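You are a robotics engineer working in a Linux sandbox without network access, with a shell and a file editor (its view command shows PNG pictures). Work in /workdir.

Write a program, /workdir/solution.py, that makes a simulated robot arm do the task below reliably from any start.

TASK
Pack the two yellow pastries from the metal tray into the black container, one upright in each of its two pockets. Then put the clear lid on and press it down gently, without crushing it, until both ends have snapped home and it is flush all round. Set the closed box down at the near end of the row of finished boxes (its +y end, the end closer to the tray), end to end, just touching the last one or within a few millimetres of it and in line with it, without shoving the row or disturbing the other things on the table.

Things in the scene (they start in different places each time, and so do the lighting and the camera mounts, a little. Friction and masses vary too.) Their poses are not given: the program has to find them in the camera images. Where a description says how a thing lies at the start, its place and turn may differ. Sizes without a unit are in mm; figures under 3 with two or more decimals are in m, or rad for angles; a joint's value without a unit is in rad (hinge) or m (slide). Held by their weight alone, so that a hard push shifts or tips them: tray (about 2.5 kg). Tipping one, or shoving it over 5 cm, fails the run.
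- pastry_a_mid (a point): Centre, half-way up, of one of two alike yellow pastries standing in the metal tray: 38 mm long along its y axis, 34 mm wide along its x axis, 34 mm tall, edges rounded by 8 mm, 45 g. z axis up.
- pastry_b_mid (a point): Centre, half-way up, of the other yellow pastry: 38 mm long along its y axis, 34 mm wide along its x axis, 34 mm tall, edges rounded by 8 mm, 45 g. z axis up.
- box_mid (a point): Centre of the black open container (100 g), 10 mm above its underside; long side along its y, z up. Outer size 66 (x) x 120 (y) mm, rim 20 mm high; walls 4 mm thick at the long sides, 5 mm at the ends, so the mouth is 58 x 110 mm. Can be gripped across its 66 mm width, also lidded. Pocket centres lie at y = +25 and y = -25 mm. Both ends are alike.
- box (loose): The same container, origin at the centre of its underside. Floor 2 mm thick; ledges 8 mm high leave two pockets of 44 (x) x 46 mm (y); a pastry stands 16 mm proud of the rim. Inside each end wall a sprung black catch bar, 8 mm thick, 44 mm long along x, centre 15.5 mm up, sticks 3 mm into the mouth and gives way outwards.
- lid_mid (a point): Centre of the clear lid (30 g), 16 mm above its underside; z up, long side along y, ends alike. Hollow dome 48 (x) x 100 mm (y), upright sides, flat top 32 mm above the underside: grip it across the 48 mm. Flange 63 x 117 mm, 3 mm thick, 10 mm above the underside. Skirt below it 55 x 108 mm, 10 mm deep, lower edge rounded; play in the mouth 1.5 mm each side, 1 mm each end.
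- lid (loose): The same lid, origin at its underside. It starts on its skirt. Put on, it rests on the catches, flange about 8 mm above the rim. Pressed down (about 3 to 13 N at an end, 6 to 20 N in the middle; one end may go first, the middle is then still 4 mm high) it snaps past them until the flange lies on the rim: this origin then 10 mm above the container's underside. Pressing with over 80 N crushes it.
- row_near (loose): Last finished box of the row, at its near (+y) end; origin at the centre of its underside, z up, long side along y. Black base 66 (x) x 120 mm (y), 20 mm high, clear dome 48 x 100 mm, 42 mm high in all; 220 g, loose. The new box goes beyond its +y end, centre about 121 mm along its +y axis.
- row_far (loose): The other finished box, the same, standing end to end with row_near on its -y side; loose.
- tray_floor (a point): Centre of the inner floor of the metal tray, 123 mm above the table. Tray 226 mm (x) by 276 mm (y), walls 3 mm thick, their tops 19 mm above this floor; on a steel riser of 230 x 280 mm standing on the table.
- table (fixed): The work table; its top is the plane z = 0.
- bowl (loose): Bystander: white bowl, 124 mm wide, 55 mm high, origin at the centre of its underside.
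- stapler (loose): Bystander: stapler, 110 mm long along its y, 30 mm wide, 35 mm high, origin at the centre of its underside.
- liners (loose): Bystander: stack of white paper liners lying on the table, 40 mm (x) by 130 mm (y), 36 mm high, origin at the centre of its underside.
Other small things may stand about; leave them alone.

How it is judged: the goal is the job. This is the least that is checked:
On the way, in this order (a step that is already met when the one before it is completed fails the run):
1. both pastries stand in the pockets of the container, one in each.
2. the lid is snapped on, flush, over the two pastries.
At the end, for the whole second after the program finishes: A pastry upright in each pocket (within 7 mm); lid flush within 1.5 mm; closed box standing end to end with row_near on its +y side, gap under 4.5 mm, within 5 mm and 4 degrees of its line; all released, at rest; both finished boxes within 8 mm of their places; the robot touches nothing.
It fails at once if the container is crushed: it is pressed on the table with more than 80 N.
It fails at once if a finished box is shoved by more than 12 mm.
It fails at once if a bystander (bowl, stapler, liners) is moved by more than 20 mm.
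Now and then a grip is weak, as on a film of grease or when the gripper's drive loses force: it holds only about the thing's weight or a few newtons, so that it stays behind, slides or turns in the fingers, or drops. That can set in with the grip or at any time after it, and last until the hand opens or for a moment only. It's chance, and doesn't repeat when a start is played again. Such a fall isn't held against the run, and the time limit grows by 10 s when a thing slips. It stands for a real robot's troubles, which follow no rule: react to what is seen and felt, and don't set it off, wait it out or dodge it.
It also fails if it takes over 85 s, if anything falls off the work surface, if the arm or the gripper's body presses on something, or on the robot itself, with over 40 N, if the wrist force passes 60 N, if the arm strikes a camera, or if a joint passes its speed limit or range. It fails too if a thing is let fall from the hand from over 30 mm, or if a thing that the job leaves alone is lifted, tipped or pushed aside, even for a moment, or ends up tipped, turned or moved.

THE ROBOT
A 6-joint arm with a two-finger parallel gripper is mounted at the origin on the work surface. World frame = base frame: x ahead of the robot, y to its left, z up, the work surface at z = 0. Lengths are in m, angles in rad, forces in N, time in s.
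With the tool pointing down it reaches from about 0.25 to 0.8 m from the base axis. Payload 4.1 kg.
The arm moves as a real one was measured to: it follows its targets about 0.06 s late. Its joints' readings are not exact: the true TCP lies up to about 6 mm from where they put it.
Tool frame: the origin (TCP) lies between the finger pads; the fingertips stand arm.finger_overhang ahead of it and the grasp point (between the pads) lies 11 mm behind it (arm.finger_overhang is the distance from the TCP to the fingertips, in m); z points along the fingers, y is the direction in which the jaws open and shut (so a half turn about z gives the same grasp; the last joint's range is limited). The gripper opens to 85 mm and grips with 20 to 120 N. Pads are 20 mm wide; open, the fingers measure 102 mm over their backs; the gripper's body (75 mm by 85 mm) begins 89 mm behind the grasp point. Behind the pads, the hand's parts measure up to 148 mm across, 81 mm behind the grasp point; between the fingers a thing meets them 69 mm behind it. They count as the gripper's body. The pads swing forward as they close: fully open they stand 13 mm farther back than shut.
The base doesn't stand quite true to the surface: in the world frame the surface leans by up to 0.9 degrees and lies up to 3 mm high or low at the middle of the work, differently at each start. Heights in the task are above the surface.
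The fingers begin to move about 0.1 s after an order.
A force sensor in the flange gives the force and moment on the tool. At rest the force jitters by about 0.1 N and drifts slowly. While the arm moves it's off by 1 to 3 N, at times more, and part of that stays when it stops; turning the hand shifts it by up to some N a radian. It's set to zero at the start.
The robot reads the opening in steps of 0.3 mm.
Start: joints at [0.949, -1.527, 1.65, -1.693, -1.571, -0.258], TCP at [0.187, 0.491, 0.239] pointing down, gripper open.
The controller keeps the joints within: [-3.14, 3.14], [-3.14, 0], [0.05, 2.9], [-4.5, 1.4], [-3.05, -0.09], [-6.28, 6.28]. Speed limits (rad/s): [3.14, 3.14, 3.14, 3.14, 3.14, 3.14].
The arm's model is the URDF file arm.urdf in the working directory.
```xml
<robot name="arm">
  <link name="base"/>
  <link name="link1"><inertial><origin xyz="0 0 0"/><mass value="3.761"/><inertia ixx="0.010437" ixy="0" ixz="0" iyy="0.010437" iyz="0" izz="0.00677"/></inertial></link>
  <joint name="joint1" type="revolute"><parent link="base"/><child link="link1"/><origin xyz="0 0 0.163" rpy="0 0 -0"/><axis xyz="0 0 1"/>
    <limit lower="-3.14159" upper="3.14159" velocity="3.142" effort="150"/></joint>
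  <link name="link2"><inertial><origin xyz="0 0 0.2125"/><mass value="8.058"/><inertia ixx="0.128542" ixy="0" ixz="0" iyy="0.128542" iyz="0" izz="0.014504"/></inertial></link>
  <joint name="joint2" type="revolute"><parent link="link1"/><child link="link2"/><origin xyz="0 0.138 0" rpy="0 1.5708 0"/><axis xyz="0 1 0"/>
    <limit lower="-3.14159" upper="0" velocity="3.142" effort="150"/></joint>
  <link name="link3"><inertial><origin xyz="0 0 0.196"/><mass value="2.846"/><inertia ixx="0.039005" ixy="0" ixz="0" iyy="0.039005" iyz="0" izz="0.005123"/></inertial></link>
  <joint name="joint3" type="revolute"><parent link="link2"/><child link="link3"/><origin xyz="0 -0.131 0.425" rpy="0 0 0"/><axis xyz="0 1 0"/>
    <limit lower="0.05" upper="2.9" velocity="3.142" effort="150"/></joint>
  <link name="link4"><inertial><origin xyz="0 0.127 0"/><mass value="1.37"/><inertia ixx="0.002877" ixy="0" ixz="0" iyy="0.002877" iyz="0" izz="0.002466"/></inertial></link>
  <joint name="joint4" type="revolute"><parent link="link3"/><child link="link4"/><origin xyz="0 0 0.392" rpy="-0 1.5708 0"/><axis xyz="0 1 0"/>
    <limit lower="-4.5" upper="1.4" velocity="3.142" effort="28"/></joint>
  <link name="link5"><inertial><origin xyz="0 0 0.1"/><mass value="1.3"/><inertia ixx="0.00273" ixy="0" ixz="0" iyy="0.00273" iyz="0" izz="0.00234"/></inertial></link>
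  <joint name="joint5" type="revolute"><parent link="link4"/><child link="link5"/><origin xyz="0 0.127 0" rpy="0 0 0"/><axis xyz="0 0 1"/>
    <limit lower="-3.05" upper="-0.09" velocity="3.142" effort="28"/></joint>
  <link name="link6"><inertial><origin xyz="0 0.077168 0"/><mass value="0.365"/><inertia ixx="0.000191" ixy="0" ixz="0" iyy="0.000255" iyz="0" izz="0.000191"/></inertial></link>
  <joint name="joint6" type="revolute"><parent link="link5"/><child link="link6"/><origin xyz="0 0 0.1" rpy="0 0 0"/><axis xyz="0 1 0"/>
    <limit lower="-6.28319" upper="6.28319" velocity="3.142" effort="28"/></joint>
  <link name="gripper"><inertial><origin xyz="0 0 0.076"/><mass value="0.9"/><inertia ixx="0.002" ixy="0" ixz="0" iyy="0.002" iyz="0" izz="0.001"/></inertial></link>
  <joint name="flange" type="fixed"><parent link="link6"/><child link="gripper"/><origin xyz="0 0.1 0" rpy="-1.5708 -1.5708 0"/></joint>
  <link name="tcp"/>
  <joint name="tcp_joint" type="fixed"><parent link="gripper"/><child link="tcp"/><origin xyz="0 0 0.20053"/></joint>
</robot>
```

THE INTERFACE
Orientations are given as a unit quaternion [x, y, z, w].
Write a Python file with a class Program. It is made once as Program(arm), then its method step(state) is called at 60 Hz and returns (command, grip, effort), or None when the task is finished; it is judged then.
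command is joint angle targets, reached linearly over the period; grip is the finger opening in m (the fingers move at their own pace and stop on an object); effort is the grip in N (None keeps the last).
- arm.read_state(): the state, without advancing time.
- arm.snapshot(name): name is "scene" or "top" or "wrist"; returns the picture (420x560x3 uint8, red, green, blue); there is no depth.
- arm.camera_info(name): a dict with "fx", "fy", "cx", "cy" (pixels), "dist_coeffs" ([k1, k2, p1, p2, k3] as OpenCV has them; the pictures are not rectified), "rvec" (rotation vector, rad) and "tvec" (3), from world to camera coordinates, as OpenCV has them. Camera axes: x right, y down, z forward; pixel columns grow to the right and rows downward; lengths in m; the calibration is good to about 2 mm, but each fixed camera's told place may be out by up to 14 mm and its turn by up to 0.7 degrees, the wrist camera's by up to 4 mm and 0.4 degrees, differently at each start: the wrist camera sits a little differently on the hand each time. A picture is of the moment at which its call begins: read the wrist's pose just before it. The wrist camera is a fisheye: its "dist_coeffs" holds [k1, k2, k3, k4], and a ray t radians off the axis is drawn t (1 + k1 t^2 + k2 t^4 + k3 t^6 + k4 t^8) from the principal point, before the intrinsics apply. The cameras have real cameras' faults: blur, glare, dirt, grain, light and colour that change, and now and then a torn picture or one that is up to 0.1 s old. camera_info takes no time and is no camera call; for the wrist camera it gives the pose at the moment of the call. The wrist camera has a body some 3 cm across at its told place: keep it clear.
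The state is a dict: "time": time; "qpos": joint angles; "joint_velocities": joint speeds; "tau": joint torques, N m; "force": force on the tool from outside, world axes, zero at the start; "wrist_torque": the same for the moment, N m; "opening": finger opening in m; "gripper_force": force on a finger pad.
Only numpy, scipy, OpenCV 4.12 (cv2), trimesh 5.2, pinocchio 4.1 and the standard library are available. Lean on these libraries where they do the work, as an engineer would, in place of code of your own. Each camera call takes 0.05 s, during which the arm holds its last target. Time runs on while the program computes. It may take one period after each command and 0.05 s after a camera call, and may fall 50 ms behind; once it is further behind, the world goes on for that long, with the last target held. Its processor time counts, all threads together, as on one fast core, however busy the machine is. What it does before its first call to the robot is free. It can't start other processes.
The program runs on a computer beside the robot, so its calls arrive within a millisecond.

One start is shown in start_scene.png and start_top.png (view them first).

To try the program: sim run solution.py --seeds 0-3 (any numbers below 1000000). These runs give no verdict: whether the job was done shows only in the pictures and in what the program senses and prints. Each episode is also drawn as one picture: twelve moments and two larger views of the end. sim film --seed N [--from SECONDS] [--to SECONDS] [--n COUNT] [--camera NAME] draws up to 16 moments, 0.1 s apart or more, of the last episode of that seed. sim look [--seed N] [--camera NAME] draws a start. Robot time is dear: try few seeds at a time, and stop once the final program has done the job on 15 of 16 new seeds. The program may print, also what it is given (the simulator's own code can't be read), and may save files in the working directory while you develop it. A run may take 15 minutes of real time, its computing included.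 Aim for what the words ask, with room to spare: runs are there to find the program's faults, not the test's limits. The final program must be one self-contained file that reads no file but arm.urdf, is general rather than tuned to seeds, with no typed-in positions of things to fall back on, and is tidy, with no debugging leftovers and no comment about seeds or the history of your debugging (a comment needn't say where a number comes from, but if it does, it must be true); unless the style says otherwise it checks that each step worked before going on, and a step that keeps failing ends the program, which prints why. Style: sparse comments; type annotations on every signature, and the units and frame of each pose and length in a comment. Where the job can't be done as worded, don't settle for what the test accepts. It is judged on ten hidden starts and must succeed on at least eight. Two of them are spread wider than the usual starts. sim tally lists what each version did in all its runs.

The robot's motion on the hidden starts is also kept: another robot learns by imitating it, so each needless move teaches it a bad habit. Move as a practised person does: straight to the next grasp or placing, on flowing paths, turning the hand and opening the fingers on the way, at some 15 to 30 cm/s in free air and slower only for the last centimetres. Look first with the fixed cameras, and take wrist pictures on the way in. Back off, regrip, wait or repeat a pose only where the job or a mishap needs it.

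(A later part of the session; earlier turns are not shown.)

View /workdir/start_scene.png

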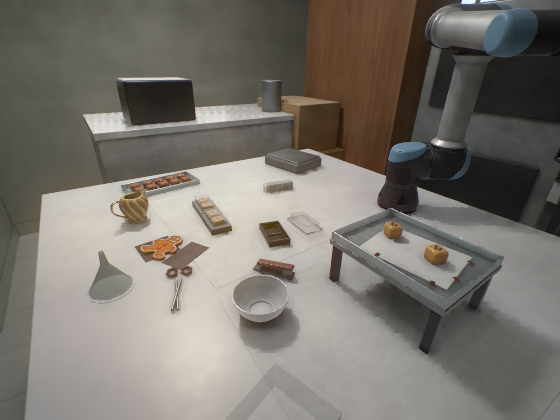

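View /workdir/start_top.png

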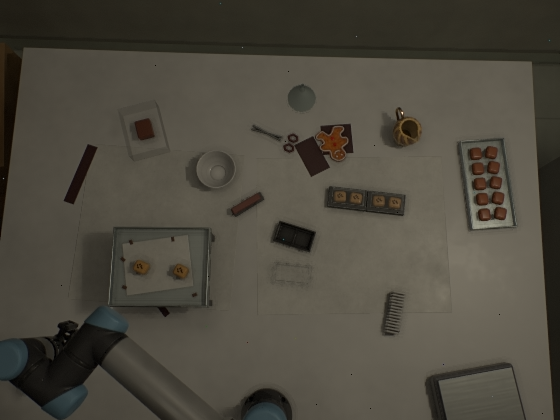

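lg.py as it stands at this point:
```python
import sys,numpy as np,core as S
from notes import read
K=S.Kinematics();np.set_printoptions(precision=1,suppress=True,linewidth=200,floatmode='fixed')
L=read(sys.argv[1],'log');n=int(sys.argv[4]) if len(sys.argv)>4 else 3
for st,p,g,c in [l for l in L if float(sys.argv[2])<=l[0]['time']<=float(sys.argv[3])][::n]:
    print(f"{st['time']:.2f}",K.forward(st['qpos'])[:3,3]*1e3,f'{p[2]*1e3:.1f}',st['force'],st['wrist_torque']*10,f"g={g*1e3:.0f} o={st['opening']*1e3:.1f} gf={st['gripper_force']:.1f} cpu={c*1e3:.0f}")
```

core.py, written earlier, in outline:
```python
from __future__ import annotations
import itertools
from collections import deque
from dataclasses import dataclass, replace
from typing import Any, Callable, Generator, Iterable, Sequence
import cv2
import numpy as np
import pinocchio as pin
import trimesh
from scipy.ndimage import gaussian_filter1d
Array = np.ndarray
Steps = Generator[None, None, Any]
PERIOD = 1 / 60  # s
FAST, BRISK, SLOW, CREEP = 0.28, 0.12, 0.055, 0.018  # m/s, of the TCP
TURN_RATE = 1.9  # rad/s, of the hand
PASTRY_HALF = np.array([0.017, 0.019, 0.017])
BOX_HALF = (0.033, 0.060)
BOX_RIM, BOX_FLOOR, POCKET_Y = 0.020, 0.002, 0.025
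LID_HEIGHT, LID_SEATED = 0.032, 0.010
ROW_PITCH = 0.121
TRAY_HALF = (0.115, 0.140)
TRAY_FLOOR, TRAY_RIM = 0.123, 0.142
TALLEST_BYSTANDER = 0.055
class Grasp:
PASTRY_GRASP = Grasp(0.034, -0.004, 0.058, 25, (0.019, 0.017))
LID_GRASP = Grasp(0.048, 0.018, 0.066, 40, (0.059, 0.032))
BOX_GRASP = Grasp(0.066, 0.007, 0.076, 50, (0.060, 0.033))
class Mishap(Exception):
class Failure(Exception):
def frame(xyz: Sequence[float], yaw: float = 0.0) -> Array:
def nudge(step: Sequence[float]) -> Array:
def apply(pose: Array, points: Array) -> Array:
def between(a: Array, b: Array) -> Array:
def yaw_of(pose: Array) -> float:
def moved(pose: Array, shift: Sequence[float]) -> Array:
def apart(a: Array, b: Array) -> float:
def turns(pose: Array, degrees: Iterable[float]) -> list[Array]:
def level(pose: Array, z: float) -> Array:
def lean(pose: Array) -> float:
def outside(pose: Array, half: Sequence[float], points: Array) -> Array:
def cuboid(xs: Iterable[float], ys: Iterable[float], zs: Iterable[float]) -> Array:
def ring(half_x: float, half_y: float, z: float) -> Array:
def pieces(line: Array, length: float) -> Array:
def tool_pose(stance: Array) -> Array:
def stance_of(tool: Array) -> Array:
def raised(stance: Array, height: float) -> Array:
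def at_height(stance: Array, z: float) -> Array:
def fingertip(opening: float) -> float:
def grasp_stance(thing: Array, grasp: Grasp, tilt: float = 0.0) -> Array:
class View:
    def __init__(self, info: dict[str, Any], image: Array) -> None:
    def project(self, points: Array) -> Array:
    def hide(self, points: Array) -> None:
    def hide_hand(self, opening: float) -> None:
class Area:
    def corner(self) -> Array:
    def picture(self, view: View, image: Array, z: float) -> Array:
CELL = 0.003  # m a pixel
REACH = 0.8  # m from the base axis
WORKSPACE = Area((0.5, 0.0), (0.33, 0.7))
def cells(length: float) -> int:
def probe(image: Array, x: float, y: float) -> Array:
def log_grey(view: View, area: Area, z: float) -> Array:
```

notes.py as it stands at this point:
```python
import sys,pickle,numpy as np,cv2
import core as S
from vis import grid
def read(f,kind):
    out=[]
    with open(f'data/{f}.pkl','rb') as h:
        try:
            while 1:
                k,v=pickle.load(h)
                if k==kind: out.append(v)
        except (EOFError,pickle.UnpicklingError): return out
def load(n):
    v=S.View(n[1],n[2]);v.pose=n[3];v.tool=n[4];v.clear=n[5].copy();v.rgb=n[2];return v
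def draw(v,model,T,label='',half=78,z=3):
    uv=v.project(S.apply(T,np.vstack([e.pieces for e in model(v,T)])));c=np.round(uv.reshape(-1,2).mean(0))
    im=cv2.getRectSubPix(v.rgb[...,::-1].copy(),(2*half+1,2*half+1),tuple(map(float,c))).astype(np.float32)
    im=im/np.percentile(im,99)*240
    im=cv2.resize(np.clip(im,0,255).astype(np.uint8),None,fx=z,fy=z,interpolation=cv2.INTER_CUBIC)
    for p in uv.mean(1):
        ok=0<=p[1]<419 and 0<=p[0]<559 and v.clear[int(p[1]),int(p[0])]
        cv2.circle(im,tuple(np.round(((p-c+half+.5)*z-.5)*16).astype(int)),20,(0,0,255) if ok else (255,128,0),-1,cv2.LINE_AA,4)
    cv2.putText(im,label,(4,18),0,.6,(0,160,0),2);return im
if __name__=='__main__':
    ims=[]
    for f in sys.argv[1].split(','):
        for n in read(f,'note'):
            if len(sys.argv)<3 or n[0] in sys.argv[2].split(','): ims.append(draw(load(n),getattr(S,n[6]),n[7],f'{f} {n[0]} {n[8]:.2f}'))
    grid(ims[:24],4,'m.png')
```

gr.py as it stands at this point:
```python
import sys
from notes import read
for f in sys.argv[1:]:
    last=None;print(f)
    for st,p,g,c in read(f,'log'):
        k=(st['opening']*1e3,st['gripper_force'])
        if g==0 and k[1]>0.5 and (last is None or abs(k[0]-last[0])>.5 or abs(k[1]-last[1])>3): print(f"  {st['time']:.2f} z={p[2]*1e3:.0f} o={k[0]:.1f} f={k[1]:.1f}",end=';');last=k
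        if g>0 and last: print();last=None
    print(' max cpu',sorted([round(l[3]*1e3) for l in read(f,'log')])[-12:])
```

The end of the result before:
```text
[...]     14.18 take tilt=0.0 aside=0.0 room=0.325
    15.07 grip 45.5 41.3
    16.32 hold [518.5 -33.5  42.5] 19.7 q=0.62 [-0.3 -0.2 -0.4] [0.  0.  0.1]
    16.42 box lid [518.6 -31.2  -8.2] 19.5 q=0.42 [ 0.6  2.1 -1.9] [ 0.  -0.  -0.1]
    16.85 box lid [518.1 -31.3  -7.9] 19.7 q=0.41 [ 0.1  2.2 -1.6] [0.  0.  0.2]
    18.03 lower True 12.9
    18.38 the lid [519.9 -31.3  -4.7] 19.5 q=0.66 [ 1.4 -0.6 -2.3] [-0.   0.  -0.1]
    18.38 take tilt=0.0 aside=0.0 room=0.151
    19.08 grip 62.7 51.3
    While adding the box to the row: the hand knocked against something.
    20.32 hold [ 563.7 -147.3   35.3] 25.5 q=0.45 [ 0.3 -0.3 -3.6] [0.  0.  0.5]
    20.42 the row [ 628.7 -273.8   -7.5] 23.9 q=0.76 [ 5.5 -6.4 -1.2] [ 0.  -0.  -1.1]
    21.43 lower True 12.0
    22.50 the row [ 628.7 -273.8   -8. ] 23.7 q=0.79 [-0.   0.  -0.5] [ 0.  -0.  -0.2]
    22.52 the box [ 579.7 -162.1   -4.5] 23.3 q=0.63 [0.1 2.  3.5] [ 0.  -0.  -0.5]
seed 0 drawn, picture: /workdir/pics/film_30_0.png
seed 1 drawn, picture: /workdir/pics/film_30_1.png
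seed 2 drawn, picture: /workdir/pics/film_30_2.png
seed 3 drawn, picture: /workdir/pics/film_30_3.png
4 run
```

```bash
cd /workdir; python3 lg.py d_0 22.2 24.4 2 | cut -c1-130; cat > t9.py <<'E'
from core import *
from notes import read,load,grid
ims=[]
for f,true in (('d_0',[419.1,-229.3,-2,-22]),('d_1',[482.1,131.2,-2.4,-.1]),('d_3',[518.7,-33.4,-6,19.5])):
  T=frame(np.array(true[:3])/1e3,np.radians(true[3]))
  N=[n for n in read(f,'note') if n[0] in('the container','box lid')]
  for n in [N[0],N[1],N[-1]]:
    v=load(n);c=np.round(v.project(apply(T,np.array([[0,-.055,.02]])))[0]);z=7
    im=cv2.getRectSubPix(v.rgb[...,::-1].copy(),(91,51),tuple(map(float,c)));im=(255*(im/im.max())**.6).astype(np.uint8);im=cv2.resize(im,None,fx=z,fy=z,interpolation=cv2.INTER_CUBIC)
    for h,col in((0,(255,0,0)),(.02,(0,0,255))):
        for p in v.project(apply(T,pieces(ring(.033,.06,h),.011)[:,0])): cv2.circle(im,tuple(np.round((p-c+[45.5,25.5])*z-.5).astype(int)),2,col,-1)
    ims.append(im)
grid(ims,3,'m.png')
E
python3 t9.py
```

View /workdir/m.png

```text
22.20 [ 418.6 -227.9   51.1] 47.8 [ -3.5 -15.6  -0.7] [-5.0  1.2 -1.4] g=0 o=44.7 gf=48.2 cpu=0
22.23 [ 418.5 -227.7   49.5] 46.5 [ -4.2 -15.7   0.2] [-5.1  1.2 -1.4] g=0 o=44.7 gf=48.2 cpu=0
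22.27 [ 418.5 -227.6   48.0] 45.5 [ -3.6 -15.6  -0.0] [-5.1  1.2 -1.5] g=0 o=44.7 gf=48.2 cpu=0
22.30 [ 418.4 -227.5   46.7] 44.7 [ -3.0 -15.6  -0.2] [-5.3  0.9 -1.4] g=0 o=44.7 gf=48.2 cpu=0
22.33 [ 418.4 -227.5   45.6] 44.0 [ -3.3 -16.5   1.4] [-7.4  2.2 -1.4] g=0 o=44.7 gf=48.4 cpu=0
22.37 [ 418.4 -227.6   44.8] 43.3 [ -3.6 -15.9   2.1] [-6.9  1.7 -1.4] g=0 o=44.7 gf=48.4 cpu=0
22.40 [ 418.5 -227.7   44.1] 42.7 [ -4.1 -16.5   3.1] [-7.4  2.2 -1.3] g=0 o=44.7 gf=48.4 cpu=0
22.43 [ 418.5 -227.7   43.6] 42.1 [ -3.6 -16.0   4.6] [-6.4  2.5 -1.3] g=0 o=44.7 gf=48.5 cpu=0
22.47 [ 418.6 -227.8   43.0] 41.5 [ -4.1 -16.4   4.2] [-6.7  2.3 -1.5] g=0 o=44.7 gf=48.6 cpu=0
22.50 [ 418.6 -227.8   42.5] 40.9 [ -3.7 -16.7   4.1] [-7.4  2.3 -1.6] g=0 o=44.7 gf=48.6 cpu=0
22.53 [ 418.6 -227.8   41.9] 40.3 [ -3.6 -16.8   3.6] [-7.8  2.0 -1.7] g=0 o=44.7 gf=48.5 cpu=0
22.57 [ 418.6 -227.8   41.3] 39.7 [ -3.5 -17.3   3.1] [-7.9  1.8 -1.7] g=0 o=44.7 gf=48.5 cpu=0
22.60 [ 418.6 -227.8   40.6] 39.1 [ -4.0 -16.7   2.4] [-7.7  1.7 -1.7] g=0 o=44.7 gf=48.4 cpu=0
22.63 [ 418.5 -227.8   40.0] 38.5 [ -3.8 -17.0   1.3] [-7.5  1.6 -1.7] g=0 o=44.7 gf=48.4 cpu=0
22.67 [ 418.5 -227.7   39.4] 37.9 [ -3.7 -17.1   0.8] [-7.4  1.4 -1.6] g=0 o=44.7 gf=48.3 cpu=0
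22.70 [ 418.5 -227.7   38.7] 37.3 [ -3.3 -16.4  -0.2] [-7.0  1.3 -1.5] g=0 o=44.7 gf=48.3 cpu=0
22.73 [ 418.4 -227.6   38.1] 36.7 [ -3.7 -16.2   0.0] [-6.6  1.7 -1.5] g=0 o=44.7 gf=48.3 cpu=0
22.77 [ 418.4 -227.6   37.4] 36.1 [ -4.0 -16.6   2.6] [-6.4  2.6 -1.3] g=0 o=44.7 gf=48.4 cpu=0
22.80 [ 418.5 -227.7   37.0] 35.5 [ -6.0 -14.0  15.4] [ 0.7 11.3 -1.5] g=0 o=44.7 gf=49.4 cpu=0
22.83 [ 418.7 -228.0   36.8] 34.9 [ -7.0 -13.3  23.7] [ 2.8 15.7 -1.5] g=0 o=44.7 gf=50.0 cpu=0
22.87 [ 419.0 -228.3   36.6] 34.6 [ -7.3 -12.6  30.4] [ 4.4 18.1 -1.6] g=76 o=44.7 gf=50.6 cpu=0
22.90 [ 419.3 -228.5   36.5] 34.7 [ -7.9 -12.4  35.6] [ 6.1 19.1 -1.5] g=76 o=44.7 gf=51.0 cpu=0
22.93 [ 419.4 -228.6   36.4] 34.7 [ -1.3 -14.9  10.8] [-4.3 -2.0 -1.4] g=76 o=44.7 gf=49.0 cpu=0
22.97 [ 419.4 -228.6   36.2] 34.8 [ -2.8 -16.0  24.2] [-2.6  5.9 -1.4] g=76 o=44.7 gf=50.2 cpu=0
23.00 [ 419.2 -228.3   35.9] 35.0 [ -3.4 -16.1   0.2] [-5.0  0.3 -1.5] g=76 o=48.2 gf=0.8 cpu=0
23.03 [ 418.7 -227.8   35.3] 35.3 [ -4.0 -16.0  -0.2] [-5.0  1.5 -1.5] g=76 o=53.0 gf=0.0 cpu=0
23.07 [ 418.5 -227.6   35.2] 35.7 [ -3.9 -16.5   0.1] [-5.3  1.1 -1.4] g=76 o=58.1 gf=0.0 cpu=0
23.10 [ 418.4 -227.5   35.4] 36.0 [ -3.5 -16.2   0.2] [-5.4  1.1 -1.4] g=76 o=62.9 gf=0.0 cpu=0
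23.13 [ 418.4 -227.5   35.7] 36.3 [ -3.2 -16.3   0.2] [-5.4  1.0 -1.4] g=76 o=68.1 gf=0.0 cpu=15
23.22 [ 418.5 -227.6   36.2] 36.5 [ -3.7 -15.7  -0.3] [-5.3  1.1 -1.4] g=76 o=75.9 gf=0.0 cpu=5
23.25 [ 418.5 -227.5   36.3] 36.5 [ -3.7 -15.9  -0.3] [-5.2  1.2 -1.4] g=76 o=75.9 gf=0.0 cpu=0
23.28 [ 418.5 -227.5   36.5] 36.4 [ -3.9 -16.0  -0.2] [-5.2  1.3 -1.5] g=76 o=76.1 gf=0.0 cpu=0
23.32 [ 418.5 -227.6   36.5] 35.9 [ -3.6 -15.7  -0.0] [-5.2  1.2 -1.4] g=76 o=76.1 gf=0.0 cpu=0
23.35 [ 418.6 -227.7   36.4] 35.0 [ -3.5 -15.6  -0.1] [-5.1  1.2 -1.5] g=76 o=76.1 gf=0.0 cpu=0
23.38 [ 418.7 -227.8   36.0] 33.6 [ -3.7 -15.9   0.2] [-5.3  1.2 -1.4] g=76 o=76.1 gf=0.0 cpu=0
23.42 [ 418.8 -228.0   35.1] 31.7 [ -3.5 -15.6   0.6] [-5.3  1.1 -1.4] g=76 o=76.1 gf=0.0 cpu=0
23.45 [ 418.9 -228.1   33.7] 29.4 [ -3.9 -15.6   0.8] [-5.2  1.1 -1.4] g=76 o=76.1 gf=0.0 cpu=0
23.48 [ 419.0 -228.3   31.9] 26.8 [ -3.2 -15.5   0.8] [-5.1  1.0 -1.3] g=76 o=76.1 gf=0.0 cpu=0
23.52 [ 419.1 -228.4   29.7] 24.1 [ -3.5 -15.4   0.6] [-5.4  1.0 -1.5] g=76 o=76.1 gf=0.0 cpu=0
23.55 [ 419.2 -228.5   27.1] 21.3 [ -2.8 -15.9   0.6] [-5.4  0.8 -1.5] g=76 o=76.1 gf=0.0 cpu=0
23.58 [ 419.2 -228.5   24.4] 18.6 [ -2.6 -16.2   0.2] [-5.6  1.0 -1.5] g=76 o=76.1 gf=0.0 cpu=0
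23.62 [ 419.1 -228.5   21.7] 15.8 [ -3.7 -16.1  -0.3] [-5.3  1.2 -1.5] g=76 o=76.1 gf=0.0 cpu=1
23.65 [ 419.1 -228.4   18.9] 13.3 [ -4.1 -16.5   0.3] [-5.4  1.2 -1.5] g=76 o=76.1 gf=0.0 cpu=1
23.68 [ 419.1 -228.4   16.2] 11.0 [ -5.0 -15.6   0.7] [-5.3  1.2 -1.4] g=76 o=76.1 gf=0.0 cpu=0
23.72 [ 419.1 -228.4   13.6] 9.1 [ -3.7 -15.9   0.2] [-5.4  1.0 -1.5] g=76 o=76.1 gf=0.0 cpu=0
23.75 [ 419.0 -228.4   11.3] 7.8 [ -4.0 -15.4  -0.4] [-5.2  1.1 -1.4] g=0 o=76.1 gf=0.0 cpu=0
23.78 [ 419.0 -228.3    9.4] 7.0 [ -2.8 -15.6   0.0] [-5.2  1.1 -1.4] g=0 o=76.1 gf=0.0 cpu=0
23.82 [ 419.0 -228.4    8.0] 6.5 [ -2.9 -16.0  -0.6] [-5.2  0.9 -1.5] g=0 o=76.1 gf=0.0 cpu=0
23.85 [ 419.0 -228.3    7.1] 6.4 [ -3.0 -15.7  -0.6] [-5.3  1.0 -1.3] g=0 o=74.5 gf=0.0 cpu=0
23.88 [ 419.0 -228.3    6.5] 6.3 [ -3.3 -15.9  -0.7] [-5.3  1.0 -1.3] g=0 o=69.9 gf=0.0 cpu=0
23.92 [ 419.0 -228.3    6.3] 6.3 [ -2.9 -14.0  18.6] [-0.5  0.7 -1.4] g=0 o=65.1 gf=12.0 cpu=0
23.95 [ 419.5 -228.8    7.0] 6.3 [ -5.0 -12.7  17.9] [ 6.2 12.5 -1.6] g=0 o=62.9 gf=50.8 cpu=0
23.98 [ 419.5 -228.8    7.0] 7.1 [ -5.2 -13.8  15.3] [ 2.1 10.4 -1.5] g=0 o=62.9 gf=51.0 cpu=0
24.02 [ 419.6 -228.8    7.2] 7.2 [ -4.9 -13.8   5.2] [ 0.3  6.9 -1.5] g=0 o=62.7 gf=52.9 cpu=0
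24.05 [ 419.6 -228.8    7.3] 7.8 [ -3.1 -15.2  -0.9] [-3.7  1.4 -1.4] g=0 o=62.4 gf=54.3 cpu=0
24.08 [ 419.6 -228.8    7.4] 8.9 [ -3.1 -15.9  -3.3] [-5.1  1.0 -1.4] g=0 o=62.4 gf=54.8 cpu=0
24.12 [ 419.4 -228.7    7.8] 10.7 [ -3.2 -15.3  -3.2] [-4.9  1.1 -1.4] g=0 o=62.4 gf=54.8 cpu=0
24.15 [ 419.3 -228.6    8.7] 13.2 [ -3.2 -15.5  -3.3] [-5.0  1.0 -1.4] g=0 o=62.4 gf=54.8 cpu=0
24.18 [ 419.2 -228.6   10.3] 16.5 [ -3.4 -16.0  -3.4] [-5.1  1.1 -1.5] g=0 o=62.4 gf=54.9 cpu=0
24.22 [ 419.2 -228.5   12.7] 20.1 [ -2.8 -15.6  -3.2] [-5.1  1.1 -1.3] g=0 o=62.4 gf=54.9 cpu=0
24.25 [ 419.2 -228.6   15.8] 24.2 [ -2.7 -15.4  -3.2] [-4.9  1.1 -1.4] g=0 o=62.4 gf=54.9 cpu=0
24.28 [ 419.2 -228.6   19.4] 28.6 [ -2.9 -15.7  -3.2] [-5.2  1.1 -1.4] g=0 o=62.4 gf=54.9 cpu=0
24.32 [ 419.3 -228.6   23.4] 33.6 [ -3.9 -16.1  -2.8] [-5.2  1.2 -1.4] g=0 o=62.4 gf=54.8 cpu=0
24.35 [ 419.3 -228.6   27.9] 39.4 [ -3.0 -16.0  -3.1] [-5.0  0.9 -1.4] g=0 o=62.4 gf=54.9 cpu=0
24.38 [ 419.3 -228.6   32.9] 45.7 [ -4.5 -15.9  -3.9] [-5.0  1.6 -1.4] g=0 o=62.4 gf=54.9 cpu=0
```

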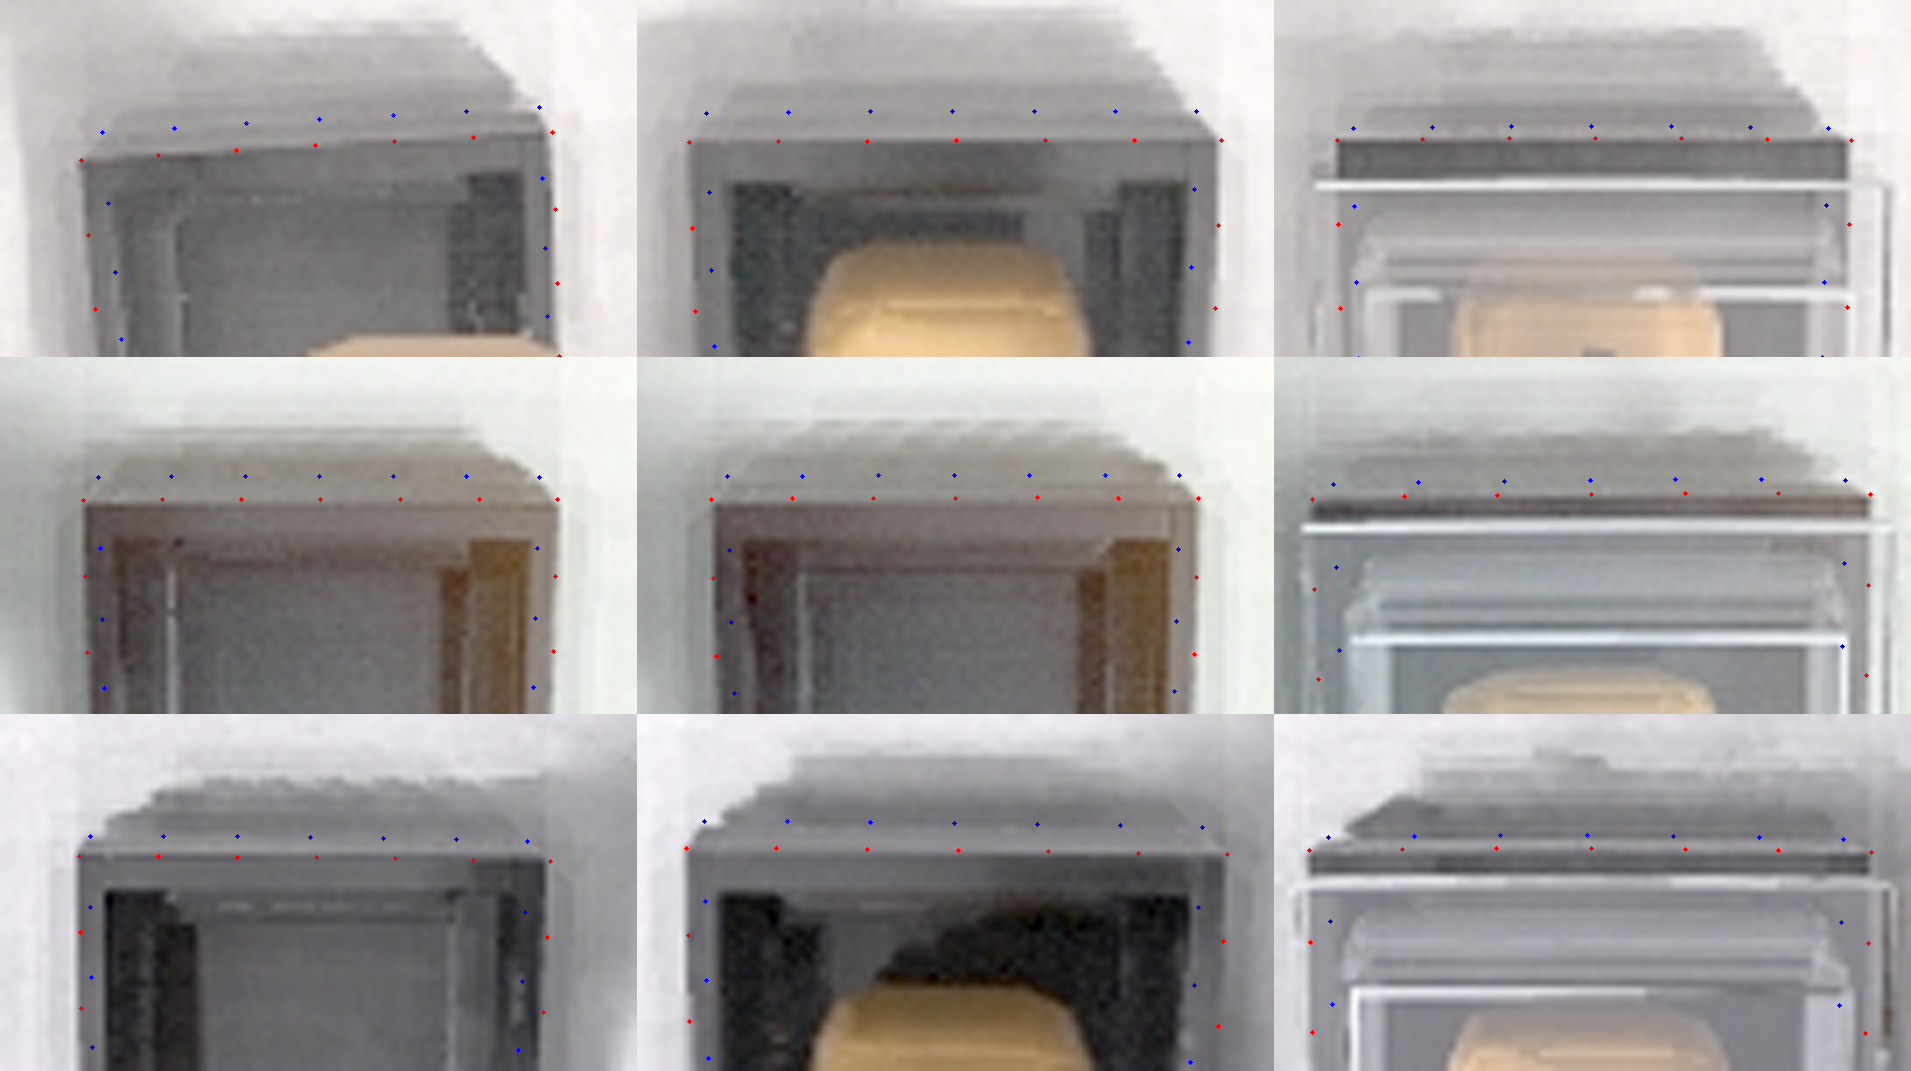

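```bash
cd /workdir; python3 lg.py d_1 23.3 24.3 2 | cut -c1-130; python3 gr.py d_0 d_1 d_2 d_3;python3 notes.py d_1,d_0,d_2 "the lid,hold,swung,the box"
```

View /workdir/m.png

```text
23.30 [482.3 132.9  48.4] 46.2 [-7.7  7.9  0.7] [ 0.6  0.4 -1.6] g=0 o=45.5 gf=40.9 cpu=0
23.33 [482.3 133.1  47.4] 45.3 [-8.3  7.7  0.4] [ 0.6  0.4 -1.6] g=0 o=45.5 gf=40.9 cpu=0
23.37 [482.2 133.2  46.4] 44.6 [-8.0  7.1  0.1] [ 0.5  0.5 -1.6] g=0 o=45.5 gf=40.9 cpu=1
23.40 [482.2 133.3  45.4] 43.9 [-7.7  7.2 -0.3] [ 0.5  0.4 -1.7] g=0 o=45.5 gf=40.9 cpu=0
23.43 [482.2 133.3  44.6] 43.3 [-7.5  8.0 -0.1] [ 0.4  0.4 -1.5] g=0 o=45.5 gf=40.9 cpu=0
23.47 [482.2 133.3  43.9] 42.7 [-7.6  7.7  0.3] [ 0.4  0.4 -1.7] g=0 o=45.5 gf=40.9 cpu=0
23.50 [482.2 133.3  43.3] 42.1 [-8.1  7.9  0.1] [ 0.5  0.4 -1.6] g=0 o=45.5 gf=40.9 cpu=0
23.53 [482.2 133.3  42.7] 41.5 [-7.6  7.8 -0.1] [ 0.5  0.4 -1.6] g=0 o=45.5 gf=40.9 cpu=0
23.57 [482.2 133.3  42.1] 40.9 [-8.1  8.0 -0.1] [ 0.5  0.4 -1.7] g=0 o=45.5 gf=40.9 cpu=0
23.60 [482.2 133.3  41.5] 40.3 [-7.7  7.7  0.2] [ 0.5  0.4 -1.6] g=0 o=45.5 gf=40.9 cpu=0
23.63 [482.2 133.3  40.9] 39.7 [-8.2  6.9  1.2] [-0.8  1.2 -1.5] g=0 o=45.5 gf=41.0 cpu=0
23.67 [482.3 133.2  40.4] 39.1 [-7.9  6.0  3.2] [-2.8  0.6 -1.5] g=0 o=45.5 gf=41.1 cpu=0
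23.70 [482.4 133.2  39.9] 38.5 [-7.6  6.4  3.4] [-2.4  1.0 -1.5] g=0 o=45.5 gf=41.2 cpu=0
23.73 [482.5 133.1  39.4] 37.9 [-8.2  5.4  5.4] [-3.8  1.3 -1.5] g=0 o=45.5 gf=41.4 cpu=0
23.77 [482.5 133.1  38.9] 37.3 [-7.8  5.6  5.8] [-3.6  1.2 -1.8] g=0 o=45.5 gf=41.4 cpu=0
23.80 [482.6 133.1  38.3] 36.7 [-7.6  5.7  5.2] [-3.2  0.5 -1.8] g=0 o=45.5 gf=41.3 cpu=0
23.83 [482.6 133.1  37.7] 36.1 [-7.1  5.3  4.9] [-3.5  0.1 -1.7] g=0 o=45.5 gf=41.3 cpu=1
23.87 [482.6 133.1  37.1] 35.5 [-7.7  5.8  4.0] [-4.0 -0.2 -1.8] g=0 o=45.5 gf=41.2 cpu=0
23.90 [482.5 133.1  36.5] 34.9 [-7.5  6.0  3.2] [-3.5 -0.1 -1.7] g=0 o=45.5 gf=41.1 cpu=0
23.93 [482.5 133.1  35.8] 34.3 [-7.3  6.3  2.2] [-3.2 -0.3 -1.7] g=0 o=45.5 gf=41.1 cpu=0
23.97 [482.4 133.1  35.2] 33.7 [-7.1  7.3  1.9] [-2.6 -0.2 -1.6] g=0 o=45.5 gf=41.0 cpu=0
24.00 [482.4 133.2  34.5] 33.1 [-7.5  7.6  1.0] [-2.1 -0.2 -1.7] g=0 o=45.5 gf=40.9 cpu=0
24.03 [482.3 133.2  33.9] 32.5 [-7.3  7.0  0.0] [-1.6 -0.1 -1.6] g=0 o=45.5 gf=40.9 cpu=0
24.07 [482.4 133.2  33.3] 31.9 [-10.7   7.8  10.9] [ 0.6  8.8 -1.8] g=0 o=45.5 gf=41.8 cpu=0
24.10 [482.6 133.3  33.0] 31.3 [-14.4   7.2  20.3] [-0.3 18.5 -2.2] g=0 o=45.5 gf=42.6 cpu=0
24.13 [482.8 133.3  32.8] 30.7 [-14.0   6.5  25.2] [-4.8 17.1 -2.3] g=0 o=45.5 gf=42.9 cpu=0
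24.17 [483.2 133.2  32.6] 30.7 [-17.1   6.9  34.3] [-5.0 26.9 -2.8] g=76 o=45.5 gf=43.7 cpu=0
24.20 [483.5 133.1  32.5] 30.7 [-14.0   5.7  33.2] [-8.0 19.4 -2.4] g=76 o=45.5 gf=43.6 cpu=0
24.23 [483.6 133.1  32.5] 30.8 [-16.0   5.9  33.9] [-7.4 24.5 -2.4] g=76 o=45.5 gf=43.7 cpu=0
24.27 [483.5 133.1  32.4] 31.0 [-8.4  6.3 13.3] [-5.6  0.1 -2.1] g=76 o=46.8 gf=21.4 cpu=0
24.30 [483.0 133.2  31.9] 31.2 [-7.6  7.7 -0.1] [ 0.9  0.5 -1.6] g=76 o=51.4 gf=0.0 cpu=0
d_0
  3.15 z=143 o=32.5 f=26.5;
  12.37 z=143 o=32.5 f=26.4;  14.50 z=114 o=32.8 f=23.1;  14.52 z=113 o=33.6 f=5.8;  14.67 z=104 o=32.0 f=26.4;  14.68 z=103 o=32.0 f=32.8;
  20.30 z=22 o=47.6 f=4.2;  20.32 z=22 o=45.7 f=38.7;  21.07 z=83 o=47.3 f=11.9;  21.08 z=83 o=47.6 f=5.6;  21.13 z=83 o=47.9 f=1.9;  21.18 z=83 o=46.0 f=22.3;  21.20 z=83 o=44.7 f=48.3;
  23.92 z=6 o=65.1 f=12.0;  23.93 z=6 o=63.2 f=45.4;  23.95 z=6 o=62.9 f=50.8;  24.03 z=7 o=62.7 f=53.9;
 max cpu [15, 15, 17, 17, 18, 18, 19, 19, 21, 23, 25, 71]
d_1
  3.18 z=143 o=32.5 f=25.5;
  15.43 z=143 o=32.5 f=25.7;
  21.07 z=21 o=47.6 f=5.2;  21.08 z=21 o=45.7 f=37.5;  21.22 z=24 o=45.5 f=40.9;
  25.17 z=7 o=67.5 f=2.3;  25.18 z=7 o=65.1 f=12.6;  25.20 z=7 o=63.2 f=44.7;  25.22 z=7 o=62.7 f=50.8;  25.30 z=8 o=62.4 f=53.9;
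 max cpu [16, 16, 18, 18, 18, 19, 22, 24, 26, 26, 32, 91]
d_2
  3.10 z=143 o=34.7 f=0.7;  3.12 z=143 o=32.8 f=26.5;  3.33 z=158 o=33.4 f=13.9;  3.35 z=161 o=33.6 f=4.3;  3.40 z=173 o=33.9 f=1.3;
  7.83 z=143 o=34.2 f=4.4;  7.85 z=143 o=32.8 f=25.7;
  15.55 z=143 o=32.5 f=25.7;  15.82 z=169 o=33.4 f=10.3;
  22.53 z=18 o=47.6 f=4.2;  22.55 z=18 o=45.7 f=39.4;  25.93 z=25 o=45.5 f=42.5;
  26.97 z=4 o=67.5 f=1.2;  26.98 z=4 o=65.1 f=11.9;  27.00 z=4 o=63.2 f=44.1;  27.02 z=4 o=62.7 f=53.3;
 max cpu [15, 15, 16, 17, 17, 17, 17, 18, 18, 23, 26, 89]
d_3
  3.12 z=143 o=34.7 f=0.8;  3.13 z=143 o=32.5 f=26.1;
  9.48 z=143 o=34.7 f=5.2;  9.50 z=143 o=32.8 f=25.8;
  15.02 z=16 o=47.6 f=4.5;  15.03 z=16 o=45.5 f=37.7;  15.05 z=16 o=45.5 f=41.4;
  19.03 z=3 o=65.1 f=12.0;  19.05 z=3 o=63.2 f=44.4;  19.07 z=3 o=62.7 f=51.6;  19.18 z=5 o=62.4 f=54.7;  19.37 z=21 o=63.8 f=36.7;  19.38 z=23 o=64.0 f=30.8;  19.43 z=30 o=62.1 f=49.2;  19.45 z=33 o=61.6 f=62.2;
 max cpu [15, 15, 16, 17, 17, 17, 17, 17, 19, 24, 25, 89]
```

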